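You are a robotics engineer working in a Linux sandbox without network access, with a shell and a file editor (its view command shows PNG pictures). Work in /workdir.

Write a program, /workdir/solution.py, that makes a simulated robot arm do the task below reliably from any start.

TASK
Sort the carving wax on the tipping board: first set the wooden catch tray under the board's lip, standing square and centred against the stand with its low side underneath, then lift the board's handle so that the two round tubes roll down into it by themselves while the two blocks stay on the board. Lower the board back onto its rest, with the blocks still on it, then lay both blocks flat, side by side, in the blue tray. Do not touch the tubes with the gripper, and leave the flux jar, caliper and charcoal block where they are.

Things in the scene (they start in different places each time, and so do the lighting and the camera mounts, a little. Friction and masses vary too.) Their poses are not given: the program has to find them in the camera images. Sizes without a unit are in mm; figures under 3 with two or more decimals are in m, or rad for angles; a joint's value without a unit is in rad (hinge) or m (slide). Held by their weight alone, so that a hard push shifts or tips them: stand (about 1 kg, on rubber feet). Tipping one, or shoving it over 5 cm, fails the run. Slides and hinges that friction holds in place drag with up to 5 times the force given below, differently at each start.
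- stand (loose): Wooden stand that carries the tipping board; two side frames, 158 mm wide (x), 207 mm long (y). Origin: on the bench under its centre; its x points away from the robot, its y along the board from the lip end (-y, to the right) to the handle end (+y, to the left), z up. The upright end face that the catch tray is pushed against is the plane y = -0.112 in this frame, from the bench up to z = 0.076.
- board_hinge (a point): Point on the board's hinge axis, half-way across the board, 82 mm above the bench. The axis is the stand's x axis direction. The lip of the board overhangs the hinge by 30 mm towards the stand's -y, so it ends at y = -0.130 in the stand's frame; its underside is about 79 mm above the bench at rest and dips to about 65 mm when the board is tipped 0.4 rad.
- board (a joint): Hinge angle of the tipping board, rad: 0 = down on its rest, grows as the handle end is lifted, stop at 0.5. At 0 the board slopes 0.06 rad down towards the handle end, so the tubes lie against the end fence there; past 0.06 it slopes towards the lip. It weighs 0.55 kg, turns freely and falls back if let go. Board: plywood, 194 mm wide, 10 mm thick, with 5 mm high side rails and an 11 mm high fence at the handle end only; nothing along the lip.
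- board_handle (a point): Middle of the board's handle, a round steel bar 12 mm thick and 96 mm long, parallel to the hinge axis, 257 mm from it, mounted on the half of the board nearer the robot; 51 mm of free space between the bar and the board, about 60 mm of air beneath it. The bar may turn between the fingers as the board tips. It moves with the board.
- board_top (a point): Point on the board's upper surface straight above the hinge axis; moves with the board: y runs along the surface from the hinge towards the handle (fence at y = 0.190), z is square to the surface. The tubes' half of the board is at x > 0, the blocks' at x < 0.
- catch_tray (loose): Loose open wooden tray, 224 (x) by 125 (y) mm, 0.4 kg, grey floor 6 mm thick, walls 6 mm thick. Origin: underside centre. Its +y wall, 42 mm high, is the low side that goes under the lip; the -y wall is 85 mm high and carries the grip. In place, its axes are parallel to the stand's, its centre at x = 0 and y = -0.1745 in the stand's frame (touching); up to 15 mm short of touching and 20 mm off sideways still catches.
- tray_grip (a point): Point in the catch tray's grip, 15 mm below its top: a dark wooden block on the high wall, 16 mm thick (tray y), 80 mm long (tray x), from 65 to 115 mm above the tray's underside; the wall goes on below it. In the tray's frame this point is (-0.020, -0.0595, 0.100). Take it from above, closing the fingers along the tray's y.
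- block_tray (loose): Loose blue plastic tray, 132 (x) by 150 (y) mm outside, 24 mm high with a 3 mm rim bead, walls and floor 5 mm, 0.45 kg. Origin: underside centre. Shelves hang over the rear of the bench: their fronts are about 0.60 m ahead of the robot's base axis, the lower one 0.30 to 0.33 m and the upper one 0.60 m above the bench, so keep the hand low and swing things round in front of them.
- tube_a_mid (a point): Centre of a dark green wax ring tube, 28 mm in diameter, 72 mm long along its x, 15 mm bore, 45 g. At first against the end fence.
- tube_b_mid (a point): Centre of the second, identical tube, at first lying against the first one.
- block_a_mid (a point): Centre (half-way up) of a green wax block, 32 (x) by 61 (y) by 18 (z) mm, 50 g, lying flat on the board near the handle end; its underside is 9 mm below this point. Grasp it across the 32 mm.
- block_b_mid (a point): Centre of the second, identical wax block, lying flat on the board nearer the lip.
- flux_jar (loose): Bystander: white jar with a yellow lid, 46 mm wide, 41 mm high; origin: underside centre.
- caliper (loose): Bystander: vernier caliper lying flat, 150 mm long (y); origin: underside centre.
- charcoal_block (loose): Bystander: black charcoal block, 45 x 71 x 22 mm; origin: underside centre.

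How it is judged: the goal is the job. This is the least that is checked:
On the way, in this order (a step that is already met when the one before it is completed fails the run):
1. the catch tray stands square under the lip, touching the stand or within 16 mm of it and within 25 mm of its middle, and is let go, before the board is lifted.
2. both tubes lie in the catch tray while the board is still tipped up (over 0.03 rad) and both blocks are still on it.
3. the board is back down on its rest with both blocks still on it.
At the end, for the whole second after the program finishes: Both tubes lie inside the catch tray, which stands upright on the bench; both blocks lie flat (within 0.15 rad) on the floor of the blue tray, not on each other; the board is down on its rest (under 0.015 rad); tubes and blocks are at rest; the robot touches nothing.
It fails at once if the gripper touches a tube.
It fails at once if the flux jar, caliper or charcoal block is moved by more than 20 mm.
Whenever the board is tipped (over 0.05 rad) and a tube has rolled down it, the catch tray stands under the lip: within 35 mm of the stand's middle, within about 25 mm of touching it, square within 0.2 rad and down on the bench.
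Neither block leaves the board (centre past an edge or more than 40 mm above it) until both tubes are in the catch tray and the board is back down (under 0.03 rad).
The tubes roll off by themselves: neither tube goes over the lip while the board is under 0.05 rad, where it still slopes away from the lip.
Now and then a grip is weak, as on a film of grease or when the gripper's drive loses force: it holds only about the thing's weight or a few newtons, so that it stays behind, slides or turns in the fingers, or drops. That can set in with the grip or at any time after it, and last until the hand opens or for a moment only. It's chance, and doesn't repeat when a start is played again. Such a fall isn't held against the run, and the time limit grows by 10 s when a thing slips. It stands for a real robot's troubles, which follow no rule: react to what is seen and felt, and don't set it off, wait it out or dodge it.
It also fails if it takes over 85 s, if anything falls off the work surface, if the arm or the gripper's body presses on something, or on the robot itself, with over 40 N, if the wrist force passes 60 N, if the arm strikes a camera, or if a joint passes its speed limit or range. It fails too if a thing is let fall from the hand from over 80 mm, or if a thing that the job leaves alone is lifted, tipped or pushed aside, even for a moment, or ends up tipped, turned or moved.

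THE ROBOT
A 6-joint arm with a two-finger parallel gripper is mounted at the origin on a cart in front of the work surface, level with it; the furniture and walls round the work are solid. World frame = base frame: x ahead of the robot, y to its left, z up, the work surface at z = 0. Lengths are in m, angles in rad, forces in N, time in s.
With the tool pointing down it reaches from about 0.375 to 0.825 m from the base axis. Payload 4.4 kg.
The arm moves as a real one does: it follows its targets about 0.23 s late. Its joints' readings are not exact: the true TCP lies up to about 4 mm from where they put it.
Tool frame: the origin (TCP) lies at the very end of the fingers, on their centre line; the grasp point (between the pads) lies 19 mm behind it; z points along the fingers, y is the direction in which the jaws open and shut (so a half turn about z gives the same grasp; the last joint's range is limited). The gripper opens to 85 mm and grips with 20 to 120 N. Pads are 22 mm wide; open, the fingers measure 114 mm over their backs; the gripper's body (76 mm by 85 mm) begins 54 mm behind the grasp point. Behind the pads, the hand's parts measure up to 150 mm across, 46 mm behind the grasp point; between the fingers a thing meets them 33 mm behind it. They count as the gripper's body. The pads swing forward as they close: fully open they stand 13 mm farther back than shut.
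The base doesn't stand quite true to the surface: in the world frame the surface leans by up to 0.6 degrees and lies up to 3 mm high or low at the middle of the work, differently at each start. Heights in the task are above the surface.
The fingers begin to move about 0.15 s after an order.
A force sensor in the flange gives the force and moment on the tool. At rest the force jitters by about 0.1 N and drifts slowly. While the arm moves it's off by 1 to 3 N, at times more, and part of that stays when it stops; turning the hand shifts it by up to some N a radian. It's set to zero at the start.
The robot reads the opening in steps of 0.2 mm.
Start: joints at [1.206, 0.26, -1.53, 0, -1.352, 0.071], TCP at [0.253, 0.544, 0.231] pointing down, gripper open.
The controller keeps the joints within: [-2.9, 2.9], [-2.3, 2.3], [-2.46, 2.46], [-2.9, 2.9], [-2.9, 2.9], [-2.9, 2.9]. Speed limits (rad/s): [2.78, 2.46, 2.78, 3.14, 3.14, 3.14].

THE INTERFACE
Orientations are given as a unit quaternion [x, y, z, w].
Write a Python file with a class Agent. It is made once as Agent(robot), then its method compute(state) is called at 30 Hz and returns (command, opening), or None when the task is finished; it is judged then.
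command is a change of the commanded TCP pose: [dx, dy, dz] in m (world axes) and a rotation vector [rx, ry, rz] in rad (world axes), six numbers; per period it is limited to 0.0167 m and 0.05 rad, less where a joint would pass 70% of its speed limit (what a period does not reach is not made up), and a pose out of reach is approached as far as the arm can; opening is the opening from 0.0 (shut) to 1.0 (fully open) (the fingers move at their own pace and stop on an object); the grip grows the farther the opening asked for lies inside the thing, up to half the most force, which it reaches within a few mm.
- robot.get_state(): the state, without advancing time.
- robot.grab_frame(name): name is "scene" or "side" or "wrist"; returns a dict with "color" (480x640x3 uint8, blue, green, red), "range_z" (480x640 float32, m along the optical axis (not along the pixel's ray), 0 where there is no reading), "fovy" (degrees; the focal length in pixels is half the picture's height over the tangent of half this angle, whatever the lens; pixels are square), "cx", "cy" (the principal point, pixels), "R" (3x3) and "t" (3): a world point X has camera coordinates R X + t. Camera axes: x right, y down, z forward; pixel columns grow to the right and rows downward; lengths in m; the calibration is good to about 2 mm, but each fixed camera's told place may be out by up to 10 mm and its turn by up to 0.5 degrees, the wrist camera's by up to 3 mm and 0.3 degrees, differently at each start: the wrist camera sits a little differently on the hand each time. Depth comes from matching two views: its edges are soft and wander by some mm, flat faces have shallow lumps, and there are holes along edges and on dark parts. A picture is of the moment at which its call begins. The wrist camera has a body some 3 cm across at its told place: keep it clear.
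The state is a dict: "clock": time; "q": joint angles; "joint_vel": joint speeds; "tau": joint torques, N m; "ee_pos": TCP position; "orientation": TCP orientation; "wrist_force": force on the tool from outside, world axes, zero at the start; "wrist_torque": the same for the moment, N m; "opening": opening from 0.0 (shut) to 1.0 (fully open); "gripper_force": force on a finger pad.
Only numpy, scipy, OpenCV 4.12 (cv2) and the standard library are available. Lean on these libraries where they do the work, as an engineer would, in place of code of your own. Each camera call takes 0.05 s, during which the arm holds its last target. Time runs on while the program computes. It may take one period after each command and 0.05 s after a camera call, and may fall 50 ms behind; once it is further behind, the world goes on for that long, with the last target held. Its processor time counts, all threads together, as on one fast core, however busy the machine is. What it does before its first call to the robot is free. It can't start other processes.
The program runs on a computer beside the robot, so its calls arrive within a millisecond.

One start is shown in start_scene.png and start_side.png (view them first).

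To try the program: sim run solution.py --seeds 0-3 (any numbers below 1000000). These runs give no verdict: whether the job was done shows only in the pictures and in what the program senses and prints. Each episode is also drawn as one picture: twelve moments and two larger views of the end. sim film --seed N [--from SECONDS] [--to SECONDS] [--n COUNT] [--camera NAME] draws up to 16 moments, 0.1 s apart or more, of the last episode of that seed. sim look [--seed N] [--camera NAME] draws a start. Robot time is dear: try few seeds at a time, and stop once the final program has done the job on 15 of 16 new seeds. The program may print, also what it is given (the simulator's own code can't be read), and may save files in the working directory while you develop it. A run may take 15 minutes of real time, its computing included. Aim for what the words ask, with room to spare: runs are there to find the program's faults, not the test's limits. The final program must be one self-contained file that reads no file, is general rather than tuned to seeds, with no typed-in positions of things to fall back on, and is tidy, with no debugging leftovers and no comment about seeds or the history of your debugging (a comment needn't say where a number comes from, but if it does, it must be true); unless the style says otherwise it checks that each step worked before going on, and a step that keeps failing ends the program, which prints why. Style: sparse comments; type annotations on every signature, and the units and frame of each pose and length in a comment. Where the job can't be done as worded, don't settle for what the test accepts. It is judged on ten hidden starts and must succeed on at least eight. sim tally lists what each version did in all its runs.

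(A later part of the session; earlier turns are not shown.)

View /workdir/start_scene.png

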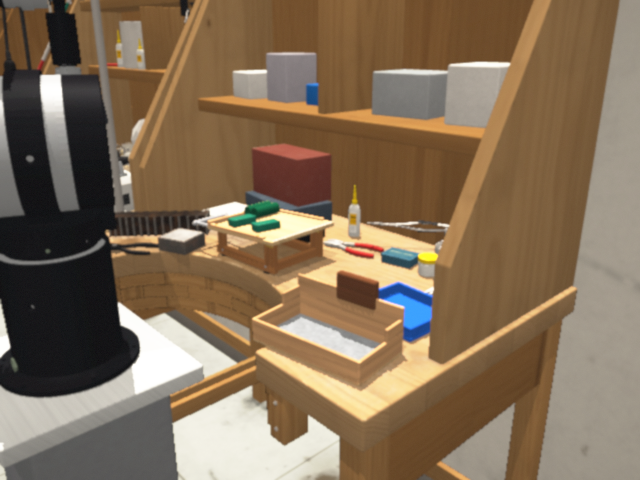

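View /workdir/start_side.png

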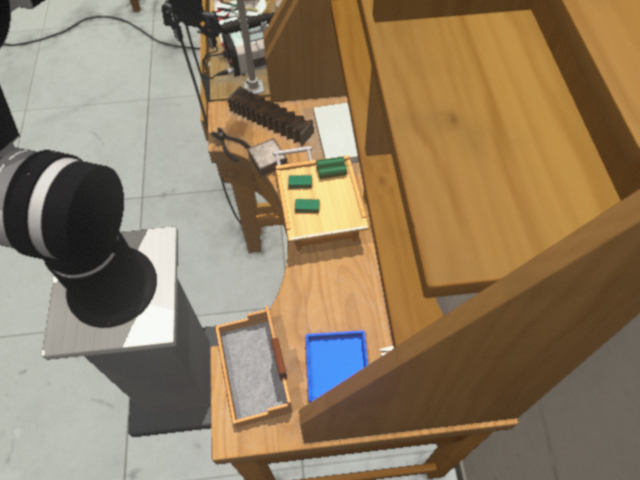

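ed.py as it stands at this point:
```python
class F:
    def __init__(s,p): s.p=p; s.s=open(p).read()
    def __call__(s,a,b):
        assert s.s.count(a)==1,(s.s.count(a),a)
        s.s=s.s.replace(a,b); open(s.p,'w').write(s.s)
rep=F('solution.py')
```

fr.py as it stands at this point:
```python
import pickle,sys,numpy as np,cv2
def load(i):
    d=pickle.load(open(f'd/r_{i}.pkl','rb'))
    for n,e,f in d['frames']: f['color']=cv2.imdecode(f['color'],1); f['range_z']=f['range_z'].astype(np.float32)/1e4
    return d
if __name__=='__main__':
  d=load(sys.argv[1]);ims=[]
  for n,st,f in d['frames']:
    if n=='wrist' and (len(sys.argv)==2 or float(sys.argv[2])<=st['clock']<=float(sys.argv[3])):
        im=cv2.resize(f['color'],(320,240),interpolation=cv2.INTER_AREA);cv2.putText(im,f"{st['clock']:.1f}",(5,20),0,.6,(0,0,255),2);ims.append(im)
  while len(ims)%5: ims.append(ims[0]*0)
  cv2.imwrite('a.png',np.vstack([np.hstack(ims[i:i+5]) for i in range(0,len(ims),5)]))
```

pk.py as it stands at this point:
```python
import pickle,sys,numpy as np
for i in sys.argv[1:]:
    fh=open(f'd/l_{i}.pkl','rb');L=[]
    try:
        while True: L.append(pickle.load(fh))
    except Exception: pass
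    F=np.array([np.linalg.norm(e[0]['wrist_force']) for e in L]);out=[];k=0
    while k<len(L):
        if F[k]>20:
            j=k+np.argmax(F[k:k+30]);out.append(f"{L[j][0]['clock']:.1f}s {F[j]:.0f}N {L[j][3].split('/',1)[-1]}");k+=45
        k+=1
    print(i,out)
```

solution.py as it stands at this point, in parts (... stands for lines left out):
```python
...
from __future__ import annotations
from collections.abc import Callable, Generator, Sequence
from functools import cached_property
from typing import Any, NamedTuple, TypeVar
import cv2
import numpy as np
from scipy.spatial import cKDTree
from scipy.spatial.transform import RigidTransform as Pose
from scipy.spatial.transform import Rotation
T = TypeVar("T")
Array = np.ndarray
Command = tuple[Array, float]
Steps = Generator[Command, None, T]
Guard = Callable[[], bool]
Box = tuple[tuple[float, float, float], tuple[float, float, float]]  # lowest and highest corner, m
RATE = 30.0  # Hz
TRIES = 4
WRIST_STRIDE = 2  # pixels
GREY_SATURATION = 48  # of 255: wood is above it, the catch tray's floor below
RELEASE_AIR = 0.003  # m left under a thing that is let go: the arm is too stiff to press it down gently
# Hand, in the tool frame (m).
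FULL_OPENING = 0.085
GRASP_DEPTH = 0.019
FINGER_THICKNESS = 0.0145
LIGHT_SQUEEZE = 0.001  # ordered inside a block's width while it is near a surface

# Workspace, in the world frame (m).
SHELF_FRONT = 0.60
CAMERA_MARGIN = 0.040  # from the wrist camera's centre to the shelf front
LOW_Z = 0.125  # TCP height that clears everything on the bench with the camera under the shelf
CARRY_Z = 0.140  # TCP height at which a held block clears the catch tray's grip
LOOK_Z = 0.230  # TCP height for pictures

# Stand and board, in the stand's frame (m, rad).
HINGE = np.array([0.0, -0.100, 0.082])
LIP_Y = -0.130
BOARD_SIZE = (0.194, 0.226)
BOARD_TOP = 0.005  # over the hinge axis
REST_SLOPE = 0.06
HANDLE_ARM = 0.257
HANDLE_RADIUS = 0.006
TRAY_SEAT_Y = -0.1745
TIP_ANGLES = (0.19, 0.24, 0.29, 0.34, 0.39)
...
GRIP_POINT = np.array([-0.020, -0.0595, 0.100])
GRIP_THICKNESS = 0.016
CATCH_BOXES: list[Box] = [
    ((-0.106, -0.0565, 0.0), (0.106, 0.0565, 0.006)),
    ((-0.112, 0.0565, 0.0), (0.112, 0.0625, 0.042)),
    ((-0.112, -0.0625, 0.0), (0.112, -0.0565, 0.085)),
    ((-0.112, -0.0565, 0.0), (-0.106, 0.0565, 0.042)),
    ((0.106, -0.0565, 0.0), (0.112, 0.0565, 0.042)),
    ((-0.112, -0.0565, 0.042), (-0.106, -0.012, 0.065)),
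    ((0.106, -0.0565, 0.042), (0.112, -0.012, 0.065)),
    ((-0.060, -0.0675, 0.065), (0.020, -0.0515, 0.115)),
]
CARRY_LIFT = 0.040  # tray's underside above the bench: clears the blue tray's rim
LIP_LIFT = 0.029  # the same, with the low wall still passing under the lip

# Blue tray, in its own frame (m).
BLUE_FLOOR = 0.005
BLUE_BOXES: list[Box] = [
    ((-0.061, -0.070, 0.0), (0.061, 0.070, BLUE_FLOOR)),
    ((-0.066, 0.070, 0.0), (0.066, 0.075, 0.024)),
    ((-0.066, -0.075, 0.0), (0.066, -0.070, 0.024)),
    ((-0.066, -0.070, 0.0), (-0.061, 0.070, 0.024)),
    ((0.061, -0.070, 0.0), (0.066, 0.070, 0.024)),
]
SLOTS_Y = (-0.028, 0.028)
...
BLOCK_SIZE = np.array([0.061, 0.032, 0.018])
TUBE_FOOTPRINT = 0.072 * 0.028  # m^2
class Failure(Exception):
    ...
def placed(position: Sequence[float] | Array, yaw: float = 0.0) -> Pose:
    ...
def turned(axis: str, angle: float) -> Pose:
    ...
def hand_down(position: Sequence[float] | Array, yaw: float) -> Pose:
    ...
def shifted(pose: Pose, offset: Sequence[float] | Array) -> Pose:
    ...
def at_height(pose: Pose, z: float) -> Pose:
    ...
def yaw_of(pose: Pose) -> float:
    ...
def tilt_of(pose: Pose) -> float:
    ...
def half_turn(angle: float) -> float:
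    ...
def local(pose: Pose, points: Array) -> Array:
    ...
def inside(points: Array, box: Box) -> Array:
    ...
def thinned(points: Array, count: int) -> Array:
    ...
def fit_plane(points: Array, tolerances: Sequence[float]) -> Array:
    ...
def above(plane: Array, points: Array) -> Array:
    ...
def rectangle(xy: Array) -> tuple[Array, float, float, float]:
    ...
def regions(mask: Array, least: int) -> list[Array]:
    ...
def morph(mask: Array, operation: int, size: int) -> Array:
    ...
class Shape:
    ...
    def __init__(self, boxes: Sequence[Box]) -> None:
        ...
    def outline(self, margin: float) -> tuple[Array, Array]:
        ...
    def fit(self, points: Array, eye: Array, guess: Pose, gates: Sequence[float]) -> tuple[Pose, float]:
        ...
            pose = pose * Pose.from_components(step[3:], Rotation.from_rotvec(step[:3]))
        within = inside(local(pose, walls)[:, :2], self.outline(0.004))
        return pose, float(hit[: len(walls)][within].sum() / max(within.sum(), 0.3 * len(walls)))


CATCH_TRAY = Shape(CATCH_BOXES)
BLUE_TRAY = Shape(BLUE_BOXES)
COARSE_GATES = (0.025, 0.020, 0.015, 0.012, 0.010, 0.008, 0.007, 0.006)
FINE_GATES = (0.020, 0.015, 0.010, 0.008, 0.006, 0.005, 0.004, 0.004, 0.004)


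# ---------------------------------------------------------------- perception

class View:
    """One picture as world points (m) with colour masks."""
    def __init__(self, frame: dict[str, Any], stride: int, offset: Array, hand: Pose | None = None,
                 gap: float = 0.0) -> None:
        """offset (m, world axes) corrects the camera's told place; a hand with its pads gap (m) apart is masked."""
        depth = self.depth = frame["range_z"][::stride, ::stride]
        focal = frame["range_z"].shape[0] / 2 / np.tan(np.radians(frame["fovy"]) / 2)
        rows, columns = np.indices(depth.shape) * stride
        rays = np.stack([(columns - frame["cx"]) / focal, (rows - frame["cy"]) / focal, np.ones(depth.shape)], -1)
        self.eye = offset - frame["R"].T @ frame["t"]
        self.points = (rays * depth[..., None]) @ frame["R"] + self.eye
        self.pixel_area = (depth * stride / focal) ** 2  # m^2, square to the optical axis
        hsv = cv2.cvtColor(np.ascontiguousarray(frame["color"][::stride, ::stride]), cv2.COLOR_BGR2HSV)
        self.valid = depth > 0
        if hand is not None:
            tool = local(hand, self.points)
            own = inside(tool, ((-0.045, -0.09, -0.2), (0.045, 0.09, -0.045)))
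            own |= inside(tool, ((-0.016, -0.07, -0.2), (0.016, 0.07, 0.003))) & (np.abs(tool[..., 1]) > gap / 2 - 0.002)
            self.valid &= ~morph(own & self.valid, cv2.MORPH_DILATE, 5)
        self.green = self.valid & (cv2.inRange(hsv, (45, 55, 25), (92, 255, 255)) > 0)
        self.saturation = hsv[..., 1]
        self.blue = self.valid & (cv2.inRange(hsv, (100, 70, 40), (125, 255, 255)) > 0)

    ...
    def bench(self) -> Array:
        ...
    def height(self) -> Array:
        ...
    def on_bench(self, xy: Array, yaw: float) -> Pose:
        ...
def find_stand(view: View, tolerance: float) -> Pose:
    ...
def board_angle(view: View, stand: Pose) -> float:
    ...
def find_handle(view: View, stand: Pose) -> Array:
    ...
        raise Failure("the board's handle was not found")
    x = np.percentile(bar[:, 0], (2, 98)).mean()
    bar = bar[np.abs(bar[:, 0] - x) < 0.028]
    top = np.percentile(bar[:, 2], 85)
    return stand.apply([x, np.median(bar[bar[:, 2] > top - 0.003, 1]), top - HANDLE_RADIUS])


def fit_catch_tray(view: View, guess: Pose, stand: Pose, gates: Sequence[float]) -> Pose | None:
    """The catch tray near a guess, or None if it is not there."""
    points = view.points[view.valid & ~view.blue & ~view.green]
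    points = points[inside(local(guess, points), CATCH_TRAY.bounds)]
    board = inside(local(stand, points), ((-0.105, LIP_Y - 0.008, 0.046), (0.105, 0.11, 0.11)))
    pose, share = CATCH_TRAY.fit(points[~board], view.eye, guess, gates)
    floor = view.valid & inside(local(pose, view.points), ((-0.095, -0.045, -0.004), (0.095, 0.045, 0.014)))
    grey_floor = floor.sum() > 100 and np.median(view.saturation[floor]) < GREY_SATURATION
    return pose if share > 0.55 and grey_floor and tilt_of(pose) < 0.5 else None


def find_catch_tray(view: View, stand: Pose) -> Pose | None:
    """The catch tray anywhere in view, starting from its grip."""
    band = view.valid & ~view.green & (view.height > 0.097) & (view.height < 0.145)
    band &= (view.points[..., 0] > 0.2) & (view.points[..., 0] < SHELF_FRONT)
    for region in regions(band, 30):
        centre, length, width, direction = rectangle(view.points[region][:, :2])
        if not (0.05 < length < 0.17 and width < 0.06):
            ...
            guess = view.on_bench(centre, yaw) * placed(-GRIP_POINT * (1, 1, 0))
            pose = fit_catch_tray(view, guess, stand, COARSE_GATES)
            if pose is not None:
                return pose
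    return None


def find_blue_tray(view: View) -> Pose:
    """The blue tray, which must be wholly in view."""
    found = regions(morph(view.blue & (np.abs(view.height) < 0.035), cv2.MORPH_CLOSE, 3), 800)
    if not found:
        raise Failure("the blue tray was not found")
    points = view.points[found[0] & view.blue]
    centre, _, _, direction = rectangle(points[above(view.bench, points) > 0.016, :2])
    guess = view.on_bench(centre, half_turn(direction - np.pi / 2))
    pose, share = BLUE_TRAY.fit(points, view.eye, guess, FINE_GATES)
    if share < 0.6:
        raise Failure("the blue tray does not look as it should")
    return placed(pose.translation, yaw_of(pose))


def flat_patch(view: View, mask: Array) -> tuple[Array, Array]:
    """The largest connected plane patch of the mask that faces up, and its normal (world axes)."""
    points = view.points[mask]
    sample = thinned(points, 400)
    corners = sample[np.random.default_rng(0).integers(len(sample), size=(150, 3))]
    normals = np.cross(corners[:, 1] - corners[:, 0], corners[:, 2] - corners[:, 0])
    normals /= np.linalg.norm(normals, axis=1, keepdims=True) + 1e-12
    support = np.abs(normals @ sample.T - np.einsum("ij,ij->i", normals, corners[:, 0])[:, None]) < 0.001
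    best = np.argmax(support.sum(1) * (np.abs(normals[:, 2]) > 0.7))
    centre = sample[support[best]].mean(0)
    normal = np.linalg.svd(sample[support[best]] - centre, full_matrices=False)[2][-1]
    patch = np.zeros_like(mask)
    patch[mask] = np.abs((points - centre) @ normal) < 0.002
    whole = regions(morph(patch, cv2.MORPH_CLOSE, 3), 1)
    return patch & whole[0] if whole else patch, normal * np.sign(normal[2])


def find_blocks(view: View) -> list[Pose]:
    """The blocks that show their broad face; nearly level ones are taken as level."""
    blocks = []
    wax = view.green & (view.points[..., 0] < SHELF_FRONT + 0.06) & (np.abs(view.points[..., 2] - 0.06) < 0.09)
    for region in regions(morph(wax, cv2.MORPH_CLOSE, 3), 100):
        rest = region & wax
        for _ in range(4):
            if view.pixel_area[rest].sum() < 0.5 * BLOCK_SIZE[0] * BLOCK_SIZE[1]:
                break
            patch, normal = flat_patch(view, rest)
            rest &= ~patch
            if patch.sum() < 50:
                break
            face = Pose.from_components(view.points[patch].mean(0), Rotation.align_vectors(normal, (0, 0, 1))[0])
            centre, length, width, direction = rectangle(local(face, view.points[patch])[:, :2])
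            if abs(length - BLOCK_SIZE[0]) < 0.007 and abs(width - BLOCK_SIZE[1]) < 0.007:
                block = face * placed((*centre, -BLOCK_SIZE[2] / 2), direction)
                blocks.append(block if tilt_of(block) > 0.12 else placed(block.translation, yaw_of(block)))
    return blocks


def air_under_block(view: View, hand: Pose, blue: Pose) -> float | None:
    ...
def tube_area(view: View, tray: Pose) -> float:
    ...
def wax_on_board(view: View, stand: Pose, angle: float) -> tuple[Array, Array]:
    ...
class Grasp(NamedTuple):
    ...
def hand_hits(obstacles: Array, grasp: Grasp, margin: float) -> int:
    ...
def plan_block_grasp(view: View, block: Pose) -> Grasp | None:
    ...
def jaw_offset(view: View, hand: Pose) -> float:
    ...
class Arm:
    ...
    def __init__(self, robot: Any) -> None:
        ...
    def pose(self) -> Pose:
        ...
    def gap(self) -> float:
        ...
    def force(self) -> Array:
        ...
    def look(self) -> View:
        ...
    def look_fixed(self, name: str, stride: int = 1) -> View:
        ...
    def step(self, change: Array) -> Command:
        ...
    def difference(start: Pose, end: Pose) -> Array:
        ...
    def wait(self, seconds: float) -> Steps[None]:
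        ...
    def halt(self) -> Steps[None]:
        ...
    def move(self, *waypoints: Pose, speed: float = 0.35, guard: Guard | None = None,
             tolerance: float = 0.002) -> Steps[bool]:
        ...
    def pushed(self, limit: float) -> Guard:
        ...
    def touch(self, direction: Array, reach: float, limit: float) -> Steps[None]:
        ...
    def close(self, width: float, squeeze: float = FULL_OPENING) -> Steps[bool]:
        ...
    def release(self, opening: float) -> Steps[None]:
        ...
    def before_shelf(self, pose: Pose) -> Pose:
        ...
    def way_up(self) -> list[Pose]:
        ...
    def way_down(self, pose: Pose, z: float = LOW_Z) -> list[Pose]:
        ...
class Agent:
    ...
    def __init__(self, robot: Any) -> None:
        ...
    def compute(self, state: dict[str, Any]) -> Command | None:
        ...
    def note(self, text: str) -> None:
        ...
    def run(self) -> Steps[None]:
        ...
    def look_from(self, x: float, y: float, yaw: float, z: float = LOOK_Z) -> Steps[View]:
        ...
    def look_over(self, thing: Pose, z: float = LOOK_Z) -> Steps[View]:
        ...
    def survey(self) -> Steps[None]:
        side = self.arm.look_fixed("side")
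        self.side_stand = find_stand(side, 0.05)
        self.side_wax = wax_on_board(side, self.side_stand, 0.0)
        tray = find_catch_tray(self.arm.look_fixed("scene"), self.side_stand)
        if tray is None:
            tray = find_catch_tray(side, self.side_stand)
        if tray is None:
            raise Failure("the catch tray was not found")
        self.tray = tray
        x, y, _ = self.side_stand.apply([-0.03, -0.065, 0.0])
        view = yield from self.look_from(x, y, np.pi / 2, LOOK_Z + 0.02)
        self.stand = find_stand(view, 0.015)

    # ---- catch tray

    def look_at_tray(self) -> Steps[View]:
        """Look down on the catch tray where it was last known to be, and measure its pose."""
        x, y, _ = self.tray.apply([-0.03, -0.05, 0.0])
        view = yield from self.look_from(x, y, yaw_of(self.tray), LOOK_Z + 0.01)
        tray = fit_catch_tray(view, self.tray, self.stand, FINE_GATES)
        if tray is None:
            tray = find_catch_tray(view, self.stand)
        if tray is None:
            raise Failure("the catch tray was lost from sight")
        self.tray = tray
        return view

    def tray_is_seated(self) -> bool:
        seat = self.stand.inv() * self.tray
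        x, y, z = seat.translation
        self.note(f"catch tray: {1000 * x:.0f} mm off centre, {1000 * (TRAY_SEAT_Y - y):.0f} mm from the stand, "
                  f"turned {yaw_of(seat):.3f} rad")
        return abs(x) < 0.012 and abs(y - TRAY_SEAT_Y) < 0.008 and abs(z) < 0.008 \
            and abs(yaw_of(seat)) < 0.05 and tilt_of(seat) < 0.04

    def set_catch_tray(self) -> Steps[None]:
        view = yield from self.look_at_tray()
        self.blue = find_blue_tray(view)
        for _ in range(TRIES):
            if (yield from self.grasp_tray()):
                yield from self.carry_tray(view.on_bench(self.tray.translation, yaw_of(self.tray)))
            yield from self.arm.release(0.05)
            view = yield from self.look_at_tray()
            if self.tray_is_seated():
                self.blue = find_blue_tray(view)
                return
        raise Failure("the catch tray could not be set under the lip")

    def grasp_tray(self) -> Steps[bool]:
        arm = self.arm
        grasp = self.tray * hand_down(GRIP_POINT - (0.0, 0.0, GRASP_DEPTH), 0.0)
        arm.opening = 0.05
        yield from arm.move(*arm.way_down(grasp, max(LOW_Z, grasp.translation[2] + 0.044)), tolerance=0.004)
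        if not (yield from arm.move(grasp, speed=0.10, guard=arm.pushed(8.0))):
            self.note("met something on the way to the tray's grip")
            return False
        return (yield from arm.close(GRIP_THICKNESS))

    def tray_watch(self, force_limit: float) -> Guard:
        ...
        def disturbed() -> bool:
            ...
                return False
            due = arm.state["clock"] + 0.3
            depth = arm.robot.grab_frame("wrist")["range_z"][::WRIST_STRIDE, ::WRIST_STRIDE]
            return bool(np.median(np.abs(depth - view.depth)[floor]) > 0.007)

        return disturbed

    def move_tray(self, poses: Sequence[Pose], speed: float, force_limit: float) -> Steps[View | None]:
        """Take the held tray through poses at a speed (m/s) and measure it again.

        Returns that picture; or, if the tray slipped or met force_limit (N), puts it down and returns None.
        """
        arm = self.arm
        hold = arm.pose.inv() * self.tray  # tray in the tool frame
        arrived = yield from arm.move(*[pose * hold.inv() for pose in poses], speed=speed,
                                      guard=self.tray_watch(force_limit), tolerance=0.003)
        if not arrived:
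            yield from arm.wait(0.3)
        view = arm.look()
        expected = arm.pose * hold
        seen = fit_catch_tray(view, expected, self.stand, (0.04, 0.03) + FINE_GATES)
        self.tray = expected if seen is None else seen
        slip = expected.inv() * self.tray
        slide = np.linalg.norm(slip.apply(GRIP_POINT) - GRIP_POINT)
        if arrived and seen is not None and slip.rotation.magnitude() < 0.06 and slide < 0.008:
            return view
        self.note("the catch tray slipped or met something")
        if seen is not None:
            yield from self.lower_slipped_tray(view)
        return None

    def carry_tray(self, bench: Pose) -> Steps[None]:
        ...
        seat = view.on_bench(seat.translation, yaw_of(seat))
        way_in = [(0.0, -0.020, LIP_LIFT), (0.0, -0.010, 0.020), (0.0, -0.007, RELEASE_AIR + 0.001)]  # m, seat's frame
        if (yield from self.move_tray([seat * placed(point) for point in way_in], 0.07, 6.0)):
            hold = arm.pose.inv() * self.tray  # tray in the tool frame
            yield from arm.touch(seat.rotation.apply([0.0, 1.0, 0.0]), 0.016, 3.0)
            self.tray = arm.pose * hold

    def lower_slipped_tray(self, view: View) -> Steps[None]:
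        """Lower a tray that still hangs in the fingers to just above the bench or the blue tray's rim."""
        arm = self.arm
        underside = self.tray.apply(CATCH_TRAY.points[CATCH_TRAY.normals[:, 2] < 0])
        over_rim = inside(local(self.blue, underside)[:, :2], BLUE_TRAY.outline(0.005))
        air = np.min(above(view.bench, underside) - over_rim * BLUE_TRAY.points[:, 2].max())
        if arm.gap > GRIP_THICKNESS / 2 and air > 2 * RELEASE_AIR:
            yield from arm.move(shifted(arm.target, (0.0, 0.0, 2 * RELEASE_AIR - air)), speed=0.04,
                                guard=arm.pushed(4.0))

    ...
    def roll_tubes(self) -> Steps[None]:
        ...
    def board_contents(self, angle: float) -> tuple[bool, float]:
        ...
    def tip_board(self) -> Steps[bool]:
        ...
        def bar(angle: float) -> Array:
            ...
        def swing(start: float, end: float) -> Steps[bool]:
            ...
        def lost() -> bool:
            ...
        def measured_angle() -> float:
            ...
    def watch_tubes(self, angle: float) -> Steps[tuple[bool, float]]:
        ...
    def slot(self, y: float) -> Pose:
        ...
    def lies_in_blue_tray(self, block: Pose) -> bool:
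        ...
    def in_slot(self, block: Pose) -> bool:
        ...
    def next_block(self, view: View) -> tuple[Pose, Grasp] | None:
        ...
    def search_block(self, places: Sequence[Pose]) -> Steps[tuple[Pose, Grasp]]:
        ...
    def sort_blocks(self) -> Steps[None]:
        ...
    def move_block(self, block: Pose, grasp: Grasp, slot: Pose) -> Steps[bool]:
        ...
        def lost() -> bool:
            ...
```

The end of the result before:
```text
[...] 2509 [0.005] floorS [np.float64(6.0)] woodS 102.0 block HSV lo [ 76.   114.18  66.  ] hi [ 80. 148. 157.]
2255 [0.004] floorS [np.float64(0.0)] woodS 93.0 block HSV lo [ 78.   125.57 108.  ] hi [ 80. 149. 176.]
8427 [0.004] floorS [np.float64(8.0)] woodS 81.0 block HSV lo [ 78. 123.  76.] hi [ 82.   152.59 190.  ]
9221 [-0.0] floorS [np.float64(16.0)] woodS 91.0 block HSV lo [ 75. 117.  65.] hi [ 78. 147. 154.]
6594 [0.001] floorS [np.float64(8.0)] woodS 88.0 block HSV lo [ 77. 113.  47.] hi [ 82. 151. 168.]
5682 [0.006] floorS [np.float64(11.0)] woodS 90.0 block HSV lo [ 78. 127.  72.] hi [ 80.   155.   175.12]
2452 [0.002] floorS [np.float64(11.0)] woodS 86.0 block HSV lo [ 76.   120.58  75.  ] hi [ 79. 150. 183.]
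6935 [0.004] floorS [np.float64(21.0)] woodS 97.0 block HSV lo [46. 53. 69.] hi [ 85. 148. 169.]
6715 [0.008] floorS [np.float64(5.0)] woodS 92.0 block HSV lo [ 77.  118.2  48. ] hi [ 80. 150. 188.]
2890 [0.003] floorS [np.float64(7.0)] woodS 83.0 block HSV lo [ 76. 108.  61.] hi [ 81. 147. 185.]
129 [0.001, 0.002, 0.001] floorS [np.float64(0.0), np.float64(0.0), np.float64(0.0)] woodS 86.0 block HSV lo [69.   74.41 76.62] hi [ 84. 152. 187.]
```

```bash
cd /workdir; cp solution.py old.py; python3 - <<'E'
from ed import *
def between(a,b): i=rep.s.index(a); return rep.s[i:rep.s.index(b,i)]
rep('''"""The largest connected plane patch of the mask that faces up, and its normal (world axes)."""''',
'''"""The mask's largest face that looks up, grown by depth over any glare, and its normal (world axes)."""''')
rep('''    points = view.points[mask]
    sample = thinned(points, 400)
''','''    sample = thinned(view.points[mask], 400)
''')
rep(between("    patch = np.zeros_like(mask)","def find_blocks"),'''    offset = view.points - centre
    plane = view.valid & ~view.blue & (np.abs(offset @ normal) < 0.002) & (np.linalg.norm(offset, axis=-1) < 0.07)
    parts = regions(morph(plane, cv2.MORPH_CLOSE, 3), 30) or [plane]
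    return plane & max(parts, key=lambda part: (part & mask).sum()), normal * np.sign(normal[2])


''')
rep("< 0.5 * BLOCK_SIZE[0] * BLOCK_SIZE[1]:","< 0.25 * BLOCK_SIZE[0] * BLOCK_SIZE[1]:")
rep("(45, 55, 25), (92, 255, 255)","(42, 45, 25), (94, 255, 255)")
rep('''            if abs(length - BLOCK_SIZE[0]) < 0.007 and abs(width - BLOCK_SIZE[1]) < 0.007:
                block = face * placed((*centre, -BLOCK_SIZE[2] / 2), direction)
''','''            block = face * placed((*centre, -BLOCK_SIZE[2] / 2), direction)
            new = all(np.linalg.norm(block.translation - other.translation) > 0.015 for other in blocks)
            if new and abs(length - BLOCK_SIZE[0]) < 0.007 and abs(width - BLOCK_SIZE[1]) < 0.007:
''')
rep("    blocks = []\n    wax","    blocks: list[Pose] = []\n    wax")
E
cat > t7.py <<'E'
import solution as N, old as O, numpy as np, time
from solution import Pose,Rotation
from fr import load
tot=np.zeros(4,int);worst=0;tm=0
for i in (8023,2509,2255,8427,9221,6594,5682,2452,6935,6715,2890,129):
    d=load(i);bl=Pose.from_matrix(d['blue'])
    for n,e,f in d['frames']:
        if n!='wrist' or e['clock']<20: continue
        h=Pose.from_components(e['ee_pos'],Rotation.from_quat(e['orientation']));a=(2,h.rotation.apply(d['fix']),h,e['opening']*.085)
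        if e['ee_pos'][2]<.06 and e['ee_pos'][1]<0:
            x,y=N.air_under_block(N.View(f,*a),h,bl),O.air_under_block(O.View(f,*a),h,bl);print(f'{x*1e3:.1f}/{y*1e3:.1f}',end=' ')
        if e['ee_pos'][2]>.18:
            g={**f,'color':np.clip(f['color']*.6+np.array([60,95,105]),0,255).astype(np.uint8)}
            t=time.process_time();A=N.find_blocks(N.View(f,*a));tm=max(tm,time.process_time()-t)
            r=[A,O.find_blocks(O.View(f,*a)),N.find_blocks(N.View(g,*a)),O.find_blocks(O.View(g,*a))];tot+=[len(x) for x in r]
            if len(r[0])!=len(r[1]): print('\ndiff',i,e['clock'],[b.translation.round(3) for b in r[0]],[b.translation.round(3) for b in r[1]])
            for b in r[0]:
                if r[1]: worst=max(worst,min(np.linalg.norm(b.translation-c.translation) for c in r[1]) if len(r[0])==len(r[1]) else 0)
print('\n',tot,worst,tm)
E
OMP_NUM_THREADS=1 python3 t7.py
```

```text
34.4/34.5 34.4/34.5 33.5/33.6 32.8/32.9 35.3/35.4 33.6/33.8 32.1/31.8 33.8/33.7 34.8/34.8 35.2/35.3 34.6/34.7 34.5/34.5 34.9/34.7 34.6/34.5 33.7/33.8 34.1/34.3 35.3/35.4 34.6/34.5 34.2/34.2 34.2/34.2 34.0/34.0 33.8/33.9 
diff 129 40.9833 [array([0.497, 0.187, 0.086])] [array([0.497, 0.187, 0.086]), array([ 0.468, -0.059,  0.015])]
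35.0/35.0 
diff 129 52.7667 [] [array([ 0.468, -0.059,  0.015])]

 [116 118  89  66] 0.00399221583569779 0.04755555599999983
```

```bash
cd /workdir; python3 - <<'E'
from ed import *
rep("regions(morph(plane, cv2.MORPH_CLOSE, 3), 30)","regions(morph(morph(plane, cv2.MORPH_CLOSE, 3), cv2.MORPH_OPEN, 5), 30)")
E
OMP_NUM_THREADS=1 python3 t7.py; python3 - <<'E'
import solution as N, old as O, numpy as np
from solution import Pose,Rotation
from fr import load
dy=[];dp=[]
for i in (8023,2509,2255,8427,9221,6594,5682,2452,6935,6715,2890,129):
    d=load(i)
    for n,e,f in d['frames']:
        if n!='wrist' or e['clock']<20 or e['ee_pos'][2]<.18: continue
        h=Pose.from_components(e['ee_pos'],Rotation.from_quat(e['orientation']));a=(2,h.rotation.apply(d['fix']),h,e['opening']*.085)
        B=O.find_blocks(O.View(f,*a))
        for b in N.find_blocks(N.View(f,*a)):
            if abs(b.translation[1]-e['ee_pos'][1])<.07:
                c=min(B,key=lambda c:np.linalg.norm(b.translation-c.translation));dy.append(abs(N.half_turn(N.yaw_of(b)-N.yaw_of(c))));dp.append(np.linalg.norm(b.translation-c.translation))
print(len(dy),np.percentile(dy,[50,90,100]),np.percentile(dp,[50,90,100]))
E
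```

```text
34.4/34.5 34.4/34.5 33.6/33.6 32.8/32.9 35.3/35.4 33.6/33.8 32.1/31.8 33.8/33.7 34.8/34.8 35.2/35.3 34.6/34.7 34.6/34.5 34.9/34.7 34.6/34.5 33.7/33.8 34.2/34.3 35.3/35.4 34.6/34.5 34.3/34.2 34.3/34.2 34.0/34.0 33.8/33.9 35.0/35.0 
 [118 118  91  66] 0.00219482606788287 0.06794615300000029
80 [0.0078699  0.03417218 0.06831962] [0.00045994 0.0009828  0.00188777]
```

```bash
cd /workdir; sed -i 's/^PLAN=.*/PLAN={6935:dict(tray=-0.10,handle=0.09,block=-0.075),6715:dict(tray=-0.235,handle=None,block=-0.10)}/' inj.py; cat solution.py tail.py inj.py > devi.py; sim run devi.py --seeds 1-2; python3 pk.py 6935 6715; python3 fr.py 6935 36 80; cp a.png b.png; python3 fr.py 6715 32 80; python3 -c "
import cv2,numpy as np;cv2.imwrite('a.png',np.vstack([cv2.imread('b.png'),cv2.imread('a.png')]))"
```

View /workdir/a.png

```text
seed 1: ran (68.75 s, 0.18 s of it while the program computed)
  peaks (forces smoothed over 0.04 s; joint_speed as a share of its limit): {'wrist_N': 18.55, 'joint_speed': 0.46}
  printed:
    id 6935
    INJECT tray 10.9
     11.5 s  the catch tray slipped or met something
     13.3 s  catch tray: 1 mm off centre, 26 mm from the stand, turned -0.048 rad
     21.3 s  catch tray: 0 mm off centre, -2 mm from the stand, turned -0.002 rad
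    INJECT handle 26.4
     28.2 s  board tipped to 0.00 rad, tubes not gone
     28.3 s  the handle slipped out
     34.0 s  board tipped to 0.18 rad, tubes gone
     38.0 s  board at 0.005 rad, 1.9 tubes' worth of wax in the catch tray
    INJECT block 43.7
     44.5 s  the block slipped out
     45.5 s  1 of 2 blocks lie in the blue tray
     55.7 s  1 of 2 blocks lie in the blue tray
     67.3 s  2 of 2 blocks lie in the blue tray
     67.3 s  done: tubes in the catch tray, board down, blocks in the blue tray
    room behind tray mm 106 stand [ 0.528  0.17  -0.002] 0.08 blue [ 0.516 -0.257  0.001] -0.04
seed 2: ran (13.12 s, 0.07 s of it while the program computed)
  peaks (forces smoothed over 0.04 s; joint_speed as a share of its limit): {'wrist_N': 19.86, 'joint_speed': 0.44}
  printed:
    id 6715
    INJECT tray 9.5
     10.3 s  the catch tray slipped or met something
    Stopped: the catch tray was lost from sight.
    room behind tray mm 67 stand [ 0.526  0.129 -0.004] -0.055 blue [ 0.504 -0.256 -0.005] 0.04
seed 1 drawn, picture: /workdir/pics/film_45_1.png
seed 2 drawn, picture: /workdir/pics/film_45_2.png
2 run
6935 ['6.9s 21N grasp_tray/close', '15.9s 23N grasp_tray/close']
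6715 ['7.3s 20N carry_tray/move_tray/move']
Traceback (most recent call last):
  File "/workdir/fr.py", line 12, in <module>
    cv2.imwrite('a.png',np.vstack([np.hstack(ims[i:i+5]) for i in range(0,len(ims),5)]))
                        ~~~~~~~~~^^^^^^^^^^^^^^^^^^^^^^^^^^^^^^^^^^^^^^^^^^^^^^^^^^^^^^
ValueError: need at least one array to concatenate
```

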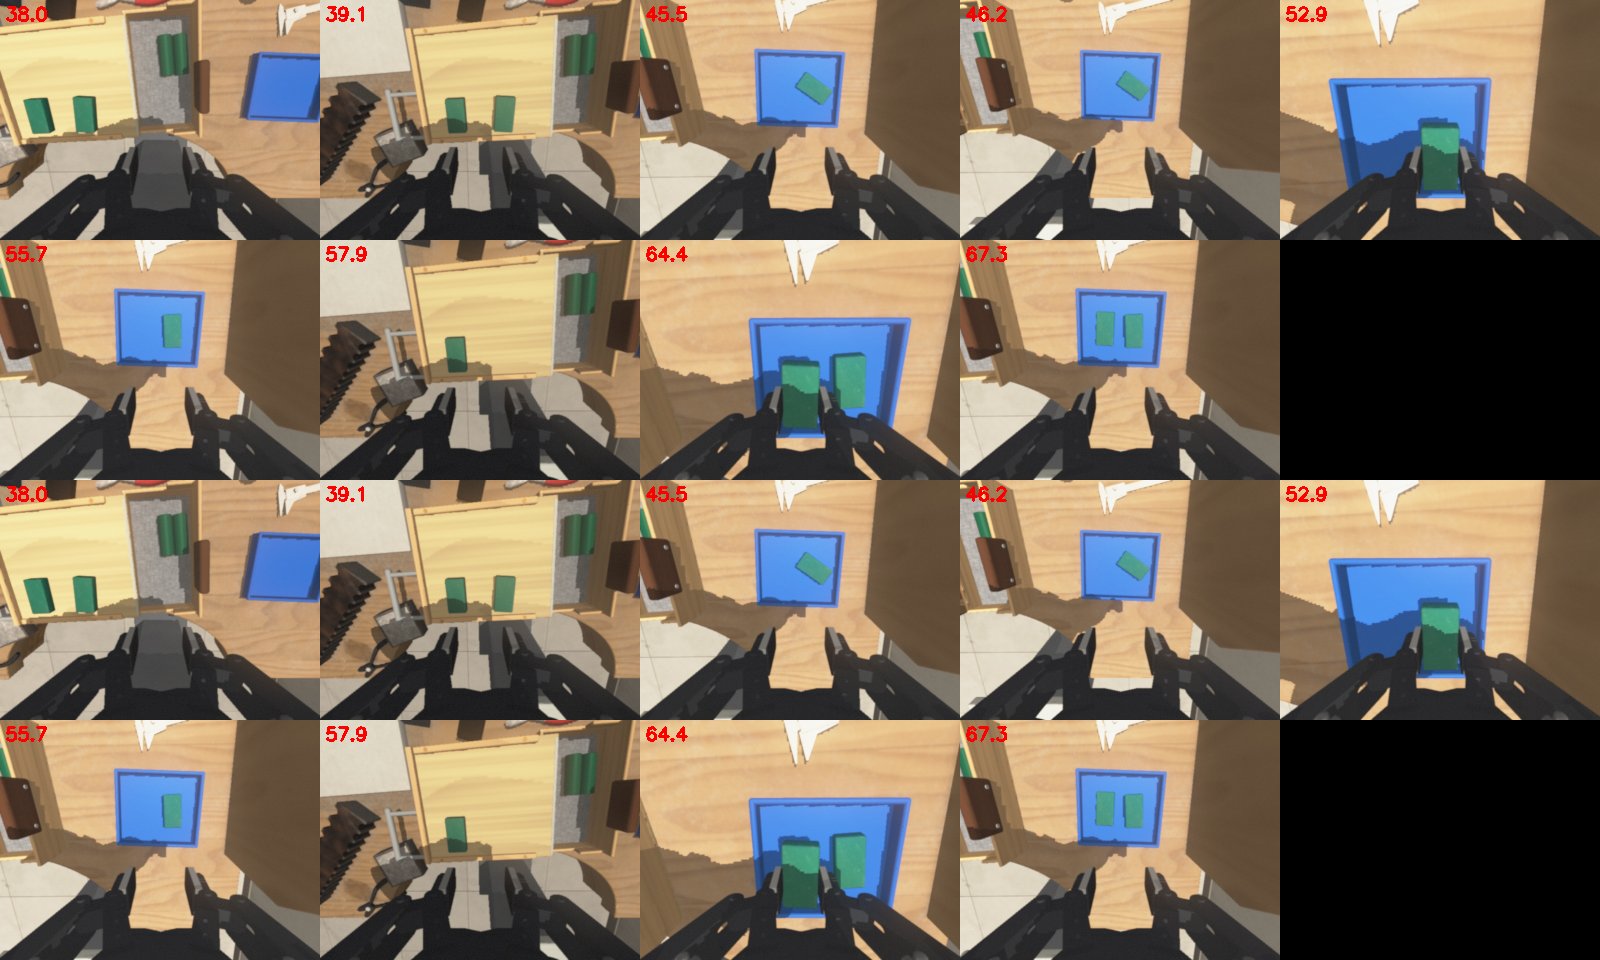

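```bash
cd /workdir; cat > t8.py <<'E'
from solution import *
import solution as S
from fr import load
d=load(6715);st=Pose.from_matrix(d['stand']);tr=Pose.from_matrix(d['tray']);ims=[]
def s(p): return None if p is None else (np.round(p.translation*1e3).tolist(),round(yaw_of(p),3),round(tilt_of(p),2))
print(s(tr))
of=S.CATCH_TRAY.fit
def fit(*a):
    r=of(*a);pose=r[0]
    fl = v.valid & inside(local(pose, v.points), ((-0.095, -0.045, -0.004), (0.095, 0.045, 0.014)))
    print('  ',s(a[2]),s(pose),round(r[1],2),np.median(v.saturation[fl]) if fl.any() else None);return r
S.CATCH_TRAY.fit=fit
for n,e,f in d['frames'][-2:]:
    h=Pose.from_components(e['ee_pos'],Rotation.from_quat(e['orientation']));v=View(f,2,h.rotation.apply(d['fix']),h,e['opening']*.085)
    im=cv2.applyColorMap(np.clip((v.height+.01)/.16*255,0,255).astype(np.uint8),cv2.COLORMAP_TURBO);im[~v.valid]=0
    ims.append(np.hstack([f['color'],cv2.resize(im,(640,480),interpolation=0)]))
print(s(fit_catch_tray(v,tr,st,FINE_GATES)),s(find_catch_tray(v,st)))
cv2.imwrite('a.png',np.vstack(ims))
E
python3 t8.py
```

View /workdir/a.png

```text
([413.0, -160.0, 20.0], 0.768, 0.05)
   ([413.0, -160.0, 20.0], 0.768, 0.05) ([417.0, -175.0, 14.0], 0.949, 0.25) 0.28 4.0
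None None
```

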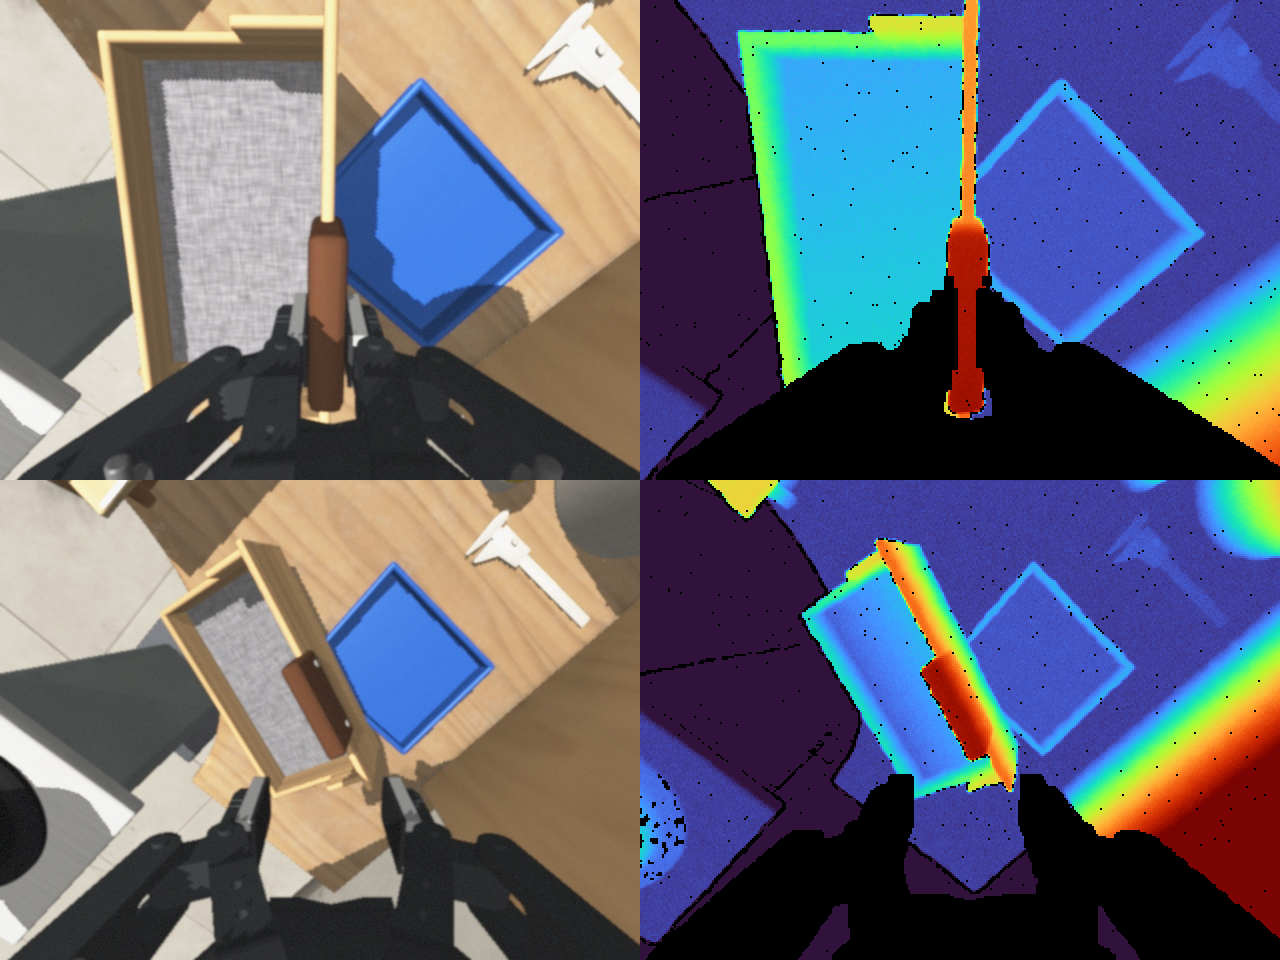

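```bash
cd /workdir; python3 - <<'E'
from ed import *
def between(a,b): i=rep.s.index(a); return rep.s[i:rep.s.index(b,i)]
rep(between("def fit_catch_tray","def find_blue_tray"),'''def fit_catch_tray(view: View, guess: Pose, stand: Pose, rounds: Sequence[Sequence[float]]) -> Pose | None:
    """The catch tray near a guess, after rounds of ICP gates (m), or None if it is not there."""
    points = view.points[view.valid & ~view.blue & ~view.green]
    points = points[np.linalg.norm(points - guess.translation, axis=1) < 0.22]
    points = points[~inside(local(stand, points), ((-0.105, LIP_Y - 0.008, 0.046), (0.105, 0.11, 0.11)))]
    pose, share = guess, 0.0
    for gates in rounds:
        pose, share = CATCH_TRAY.fit(points, view.eye, pose, gates)
    floor = view.valid & inside(local(pose, view.points), ((-0.095, -0.045, -0.004), (0.095, 0.045, 0.014)))
    grey_floor = floor.sum() > 100 and np.median(view.saturation[floor]) < GREY_SATURATION
    return pose if share > 0.6 and grey_floor and tilt_of(pose) < 0.5 else None


def find_catch_tray(view: View, stand: Pose) -> Pose | None:
    """The catch tray anywhere in view, starting from its grip, which is higher if the tray sits on something."""
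    candidates = view.valid & ~view.green & (view.points[..., 0] > 0.2) & (view.points[..., 0] < SHELF_FRONT)
    for lowest in (0.097, 0.112, 0.125):
        for region in regions(candidates & (view.height > lowest) & (view.height < 0.16), 30):
            centre, length, width, direction = rectangle(view.points[region][:, :2])
            if not (0.05 < length < 0.13 and width < 0.06):
                continue
            for yaw in (direction, direction + np.pi):
                guess = view.on_bench(centre, yaw) * placed((-GRIP_POINT[0], -GRIP_POINT[1], lowest - 0.097))
                pose = fit_catch_tray(view, guess, stand, (COARSE_GATES, FINE_GATES))
                if pose is not None:
                    return pose
    return None


''')
rep("COARSE_GATES = (0.025, 0.020, 0.015, 0.012, 0.010, 0.008, 0.007, 0.006)\nFINE_GATES = (0.020, 0.015, 0.010, 0.008, 0.006, 0.005, 0.004, 0.004, 0.004)",
    "COARSE_GATES = (0.040, 0.035, 0.030, 0.025, 0.020, 0.020)  # m\nFINE_GATES = (0.020, 0.015, 0.010, 0.008, 0.006, 0.005, 0.005, 0.005)  # m")
rep("fit_catch_tray(view, self.tray, self.stand, FINE_GATES)","fit_catch_tray(view, self.tray, self.stand)")
rep("fit_catch_tray(view, expected, self.stand, (0.04, 0.03) + FINE_GATES)","fit_catch_tray(view, expected, self.stand)")
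rep("fit_catch_tray(view, guess, stand, (COARSE_GATES, FINE_GATES))","fit_catch_tray(view, guess, stand)")
rep(''', rounds: Sequence[Sequence[float]]) -> Pose | None:
    """The catch tray near a guess, after rounds of ICP gates (m), or None if it is not there."""''',''') -> Pose | None:
    """The catch tray near a guess, or None if it is not there."""''')
rep('''    pose, share = guess, 0.0
    for gates in rounds:
        pose, share = CATCH_TRAY.fit(points, view.eye, pose, gates)
''','''    pose, _ = CATCH_TRAY.fit(points, view.eye, guess, COARSE_GATES)
    pose, share = CATCH_TRAY.fit(points, view.eye, pose, FINE_GATES)
''')
rep(between("    def look_at_tray","    def tray_is_seated"),'''    def locate_tray(self) -> Pose:
        """The catch tray, roughly, by the fixed cameras."""
        for name in ("scene", "side"):
            tray = find_catch_tray(self.arm.look_fixed(name), self.side_stand)
            if tray is not None:
                return tray
        raise Failure("the catch tray was not found")

    def look_at_tray(self) -> Steps[View]:
        """Look down on the catch tray where it was last known to be, and measure its pose."""
        for _ in range(2):
            x, y, _ = self.tray.apply([-0.03, -0.05, 0.0])
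            view = yield from self.look_from(x, y, yaw_of(self.tray), LOOK_Z + 0.01)
            tray = fit_catch_tray(view, self.tray, self.stand)
            if tray is None:
                tray = find_catch_tray(view, self.stand)
            if tray is not None:
                self.tray = tray
                return view
            self.tray = self.locate_tray()
        raise Failure("the wrist camera does not see the catch tray")

''')
rep(between('        tray = find_catch_tray(self.arm.look_fixed("scene")','        x, y, _ = self.side_stand.apply'),"        self.tray = self.locate_tray()\n")
rep("""        yield from arm.move(*arm.way_down(grasp, max(LOW_Z, grasp.translation[2] + 0.044)), tolerance=0.004)""",
"""        backed_off = grasp * placed((0.0, 0.0, -0.044))
        yield from arm.move(*arm.way_down(backed_off, backed_off.translation[2]), tolerance=0.004)""")
rep("yield from self.arm.release(0.05)","yield from self.arm.release(0.07)")
rep(between("    def move_tray","    def lower_slipped_tray"),'''    def move_tray(self, poses: Sequence[Pose], speed: float, force_limit: float) -> Steps[tuple[bool, View | None]]:
        """Take the held tray through poses at a speed (m/s), stopping at a slip or at force_limit (N).

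        Returns whether it arrived unmoved in the fingers, and a picture of it if it is still in them.
        """
        arm = self.arm
        hold = arm.pose.inv() * self.tray  # tray in the tool frame
        arrived = yield from arm.move(*[pose * hold.inv() for pose in poses], speed=speed,
                                      guard=self.tray_watch(force_limit), tolerance=0.003)
        if not arrived:
            yield from arm.wait(0.45)
        view = arm.look()
        expected = arm.pose * hold
        seen = fit_catch_tray(view, expected, self.stand)
        self.tray = expected if seen is None else seen
        held = seen is not None and abs(arm.gap - GRIP_THICKNESS) < 0.005
        slip = expected.inv() * self.tray
        slide = np.linalg.norm(slip.apply(GRIP_POINT) - GRIP_POINT)
        firm = bool(arrived and held and slip.rotation.magnitude() < 0.06 and slide < 0.008)
        if not firm:
            self.note("the catch tray slipped or met something")
        return firm, view if held else None

    def can_carry_to(self, goal: Pose) -> bool:
        """Whether the hand, as it now holds the tray, can take it to a pose and stay clear of the shelves."""
        hand = goal * self.tray.inv() * self.arm.pose
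        camera, wrist = hand.apply([self.arm.camera, (0.0, 0.0, -0.25)])
        camera_clear = camera[0] < SHELF_FRONT - 0.03 or camera[2] < SHELF_UNDERSIDE - 0.025
        return bool(camera_clear and wrist[0] < SHELF_FRONT - 0.06 and tilt_of(hand) > np.pi - 0.4)

    def carry_tray(self, bench: Pose) -> Steps[None]:
        """Carry the held tray from its pose on the bench to the stand and push it home, or put it down if it slips."""
        arm = self.arm
        seat = self.stand * placed((0.0, TRAY_SEAT_Y, 0.0))
        under_lip = local(self.stand, self.tray.apply(CATCH_TRAY.points))[:, 1].max() > LIP_Y - 0.005
        lift = LIP_LIFT if under_lip else CARRY_LIFT
        firm, view = yield from self.move_tray([bench * placed((0.0, 0.0, lift))], 0.25, 45.0)
        if firm:
            before_seat = seat * placed((0.0, -lift, lift))
            firm, view = yield from self.move_tray([before_seat], 0.30, 22.0)
            # It cannot be put down well over the blue tray, so it is levelled and taken on if possible.
            before_seat = seat * placed((0.0, -lift, LIP_LIFT))
            if not firm and view and self.can_carry_to(before_seat):
                level = view.on_bench(self.tray.translation, yaw_of(self.tray)) * placed((0.0, 0.0, LIP_LIFT + 0.004))
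                firm, view = yield from self.move_tray([level, before_seat], 0.20, 22.0)
        if firm:
            seat = view.on_bench(seat.translation, yaw_of(seat))
            firm, view = yield from self.move_tray([seat * placed(point) for point in WAY_UNDER_LIP], 0.07, 6.0)
        if firm:
            hold = arm.pose.inv() * self.tray  # tray in the tool frame
            yield from arm.touch(seat.rotation.apply([0.0, 1.0, 0.0]), 0.016, 3.0)
            self.tray = arm.pose * hold
        elif view:
            yield from self.lower_slipped_tray(view)

''')
rep("if arm.gap > GRIP_THICKNESS / 2 and air > 2 * RELEASE_AIR:","if air > 2 * RELEASE_AIR:")
rep("SHELF_FRONT = 0.60\n","SHELF_FRONT = 0.60\nSHELF_UNDERSIDE = 0.30\n")
rep("""passing under the lip
""","""passing under the lip
WAY_UNDER_LIP = ((0.0, -0.020, LIP_LIFT), (0.0, -0.010, 0.020), (0.0, -0.007, RELEASE_AIR + 0.001))  # from its seat
""")
E
sed -i 's/,st,FINE_GATES)/,st)/' t8.py; python3 t8.py; cat > t9.py <<'E'
import pickle,glob,time,numpy as np
import solution as N, old as O
from solution import Pose,Rotation
from fr import load
Z=np.zeros(3);o=[]
for f in sorted(glob.glob('d/p0*')):
  d=pickle.load(open(f,'rb'));st=N.find_stand(N.View(d['side'],1,Z),.05)
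  for k in ('side','scene'):
    t=time.process_time();r=N.find_catch_tray(N.View(d[k],1,Z),st);t=time.process_time()-t;q=O.find_catch_tray(O.View(d[k],1,Z),st);o.append(None if r is None else (round(np.linalg.norm(r.translation-q.translation)*1e3),round(t,1)))
print(o)
E_=[]
for i in (8023,2509,2255,8427,9221,6594,5682,2452,6935,6715,2890,129):
    d=load(i);st=Pose.from_matrix(d['stand']);prev=None
    for n,e,f in d['frames']:
        if n!='wrist' or not 4<e['clock']<15.5 or e['ee_pos'][1]>0.05: continue
        h=Pose.from_components(e['ee_pos'],Rotation.from_quat(e['orientation']));a=(2,h.rotation.apply(d['fix']),h,e['opening']*.085)
        vo=O.View(f,*a)
        q=O.find_catch_tray(vo,st) if e['ee_pos'][2]>.2 else O.fit_catch_tray(vo,h*(N.hand_down(N.GRIP_POINT-(0,0,.019),0)).inv(),st,O.FINE_GATES)
        if q is None: continue
        r=N.fit_catch_tray(N.View(f,*a),q*N.placed((.008,-.008,.004),.03),st)
        E_.append((99,99) if r is None else (np.linalg.norm(r.translation-q.translation)*1e3,(r.inv()*q).rotation.magnitude()))
print(len(E_),np.percentile(E_,[50,95,100],axis=0))
E
OMP_NUM_THREADS=1 python3 t9.py
```

```text
([413.0, -160.0, 20.0], 0.768, 0.05)
   ([413.0, -160.0, 20.0], 0.768, 0.05) ([411.0, -179.0, 12.0], 1.251, 0.25) 0.99 4.0
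   ([411.0, -179.0, 12.0], 1.251, 0.25) ([406.0, -178.0, 11.0], 1.247, 0.25) 0.95 4.0
   ([378.0, -171.0, 22.0], 1.257, 0.0) ([406.0, -178.0, 11.0], 1.248, 0.25) 0.99 4.0
   ([406.0, -178.0, 11.0], 1.248, 0.25) ([406.0, -178.0, 11.0], 1.248, 0.25) 0.94 4.0
([406.0, -178.0, 11.0], 1.247, 0.25) ([406.0, -178.0, 11.0], 1.248, 0.25)
[(0, 0.1), (0, 0.1), (1, 0.1), (0, 0.1), (0, 0.1), (0, 0.1), (1, 0.1), (0, 0.1), (1, 0.1), (0, 0.1), (2, 0.1), (0, 0.1), (1, 0.1), (0, 0.1), (1, 0.1), (0, 0.1), (1, 0.1), (0, 0.1), (0, 0.1), (0, 0.1), (0, 0.1), (0, 0.1), (0, 0.1), (0, 0.1)]
159 [[0.07247451 0.00107092]
 [0.13624491 0.00250802]
 [0.19307094 0.00387284]]
```

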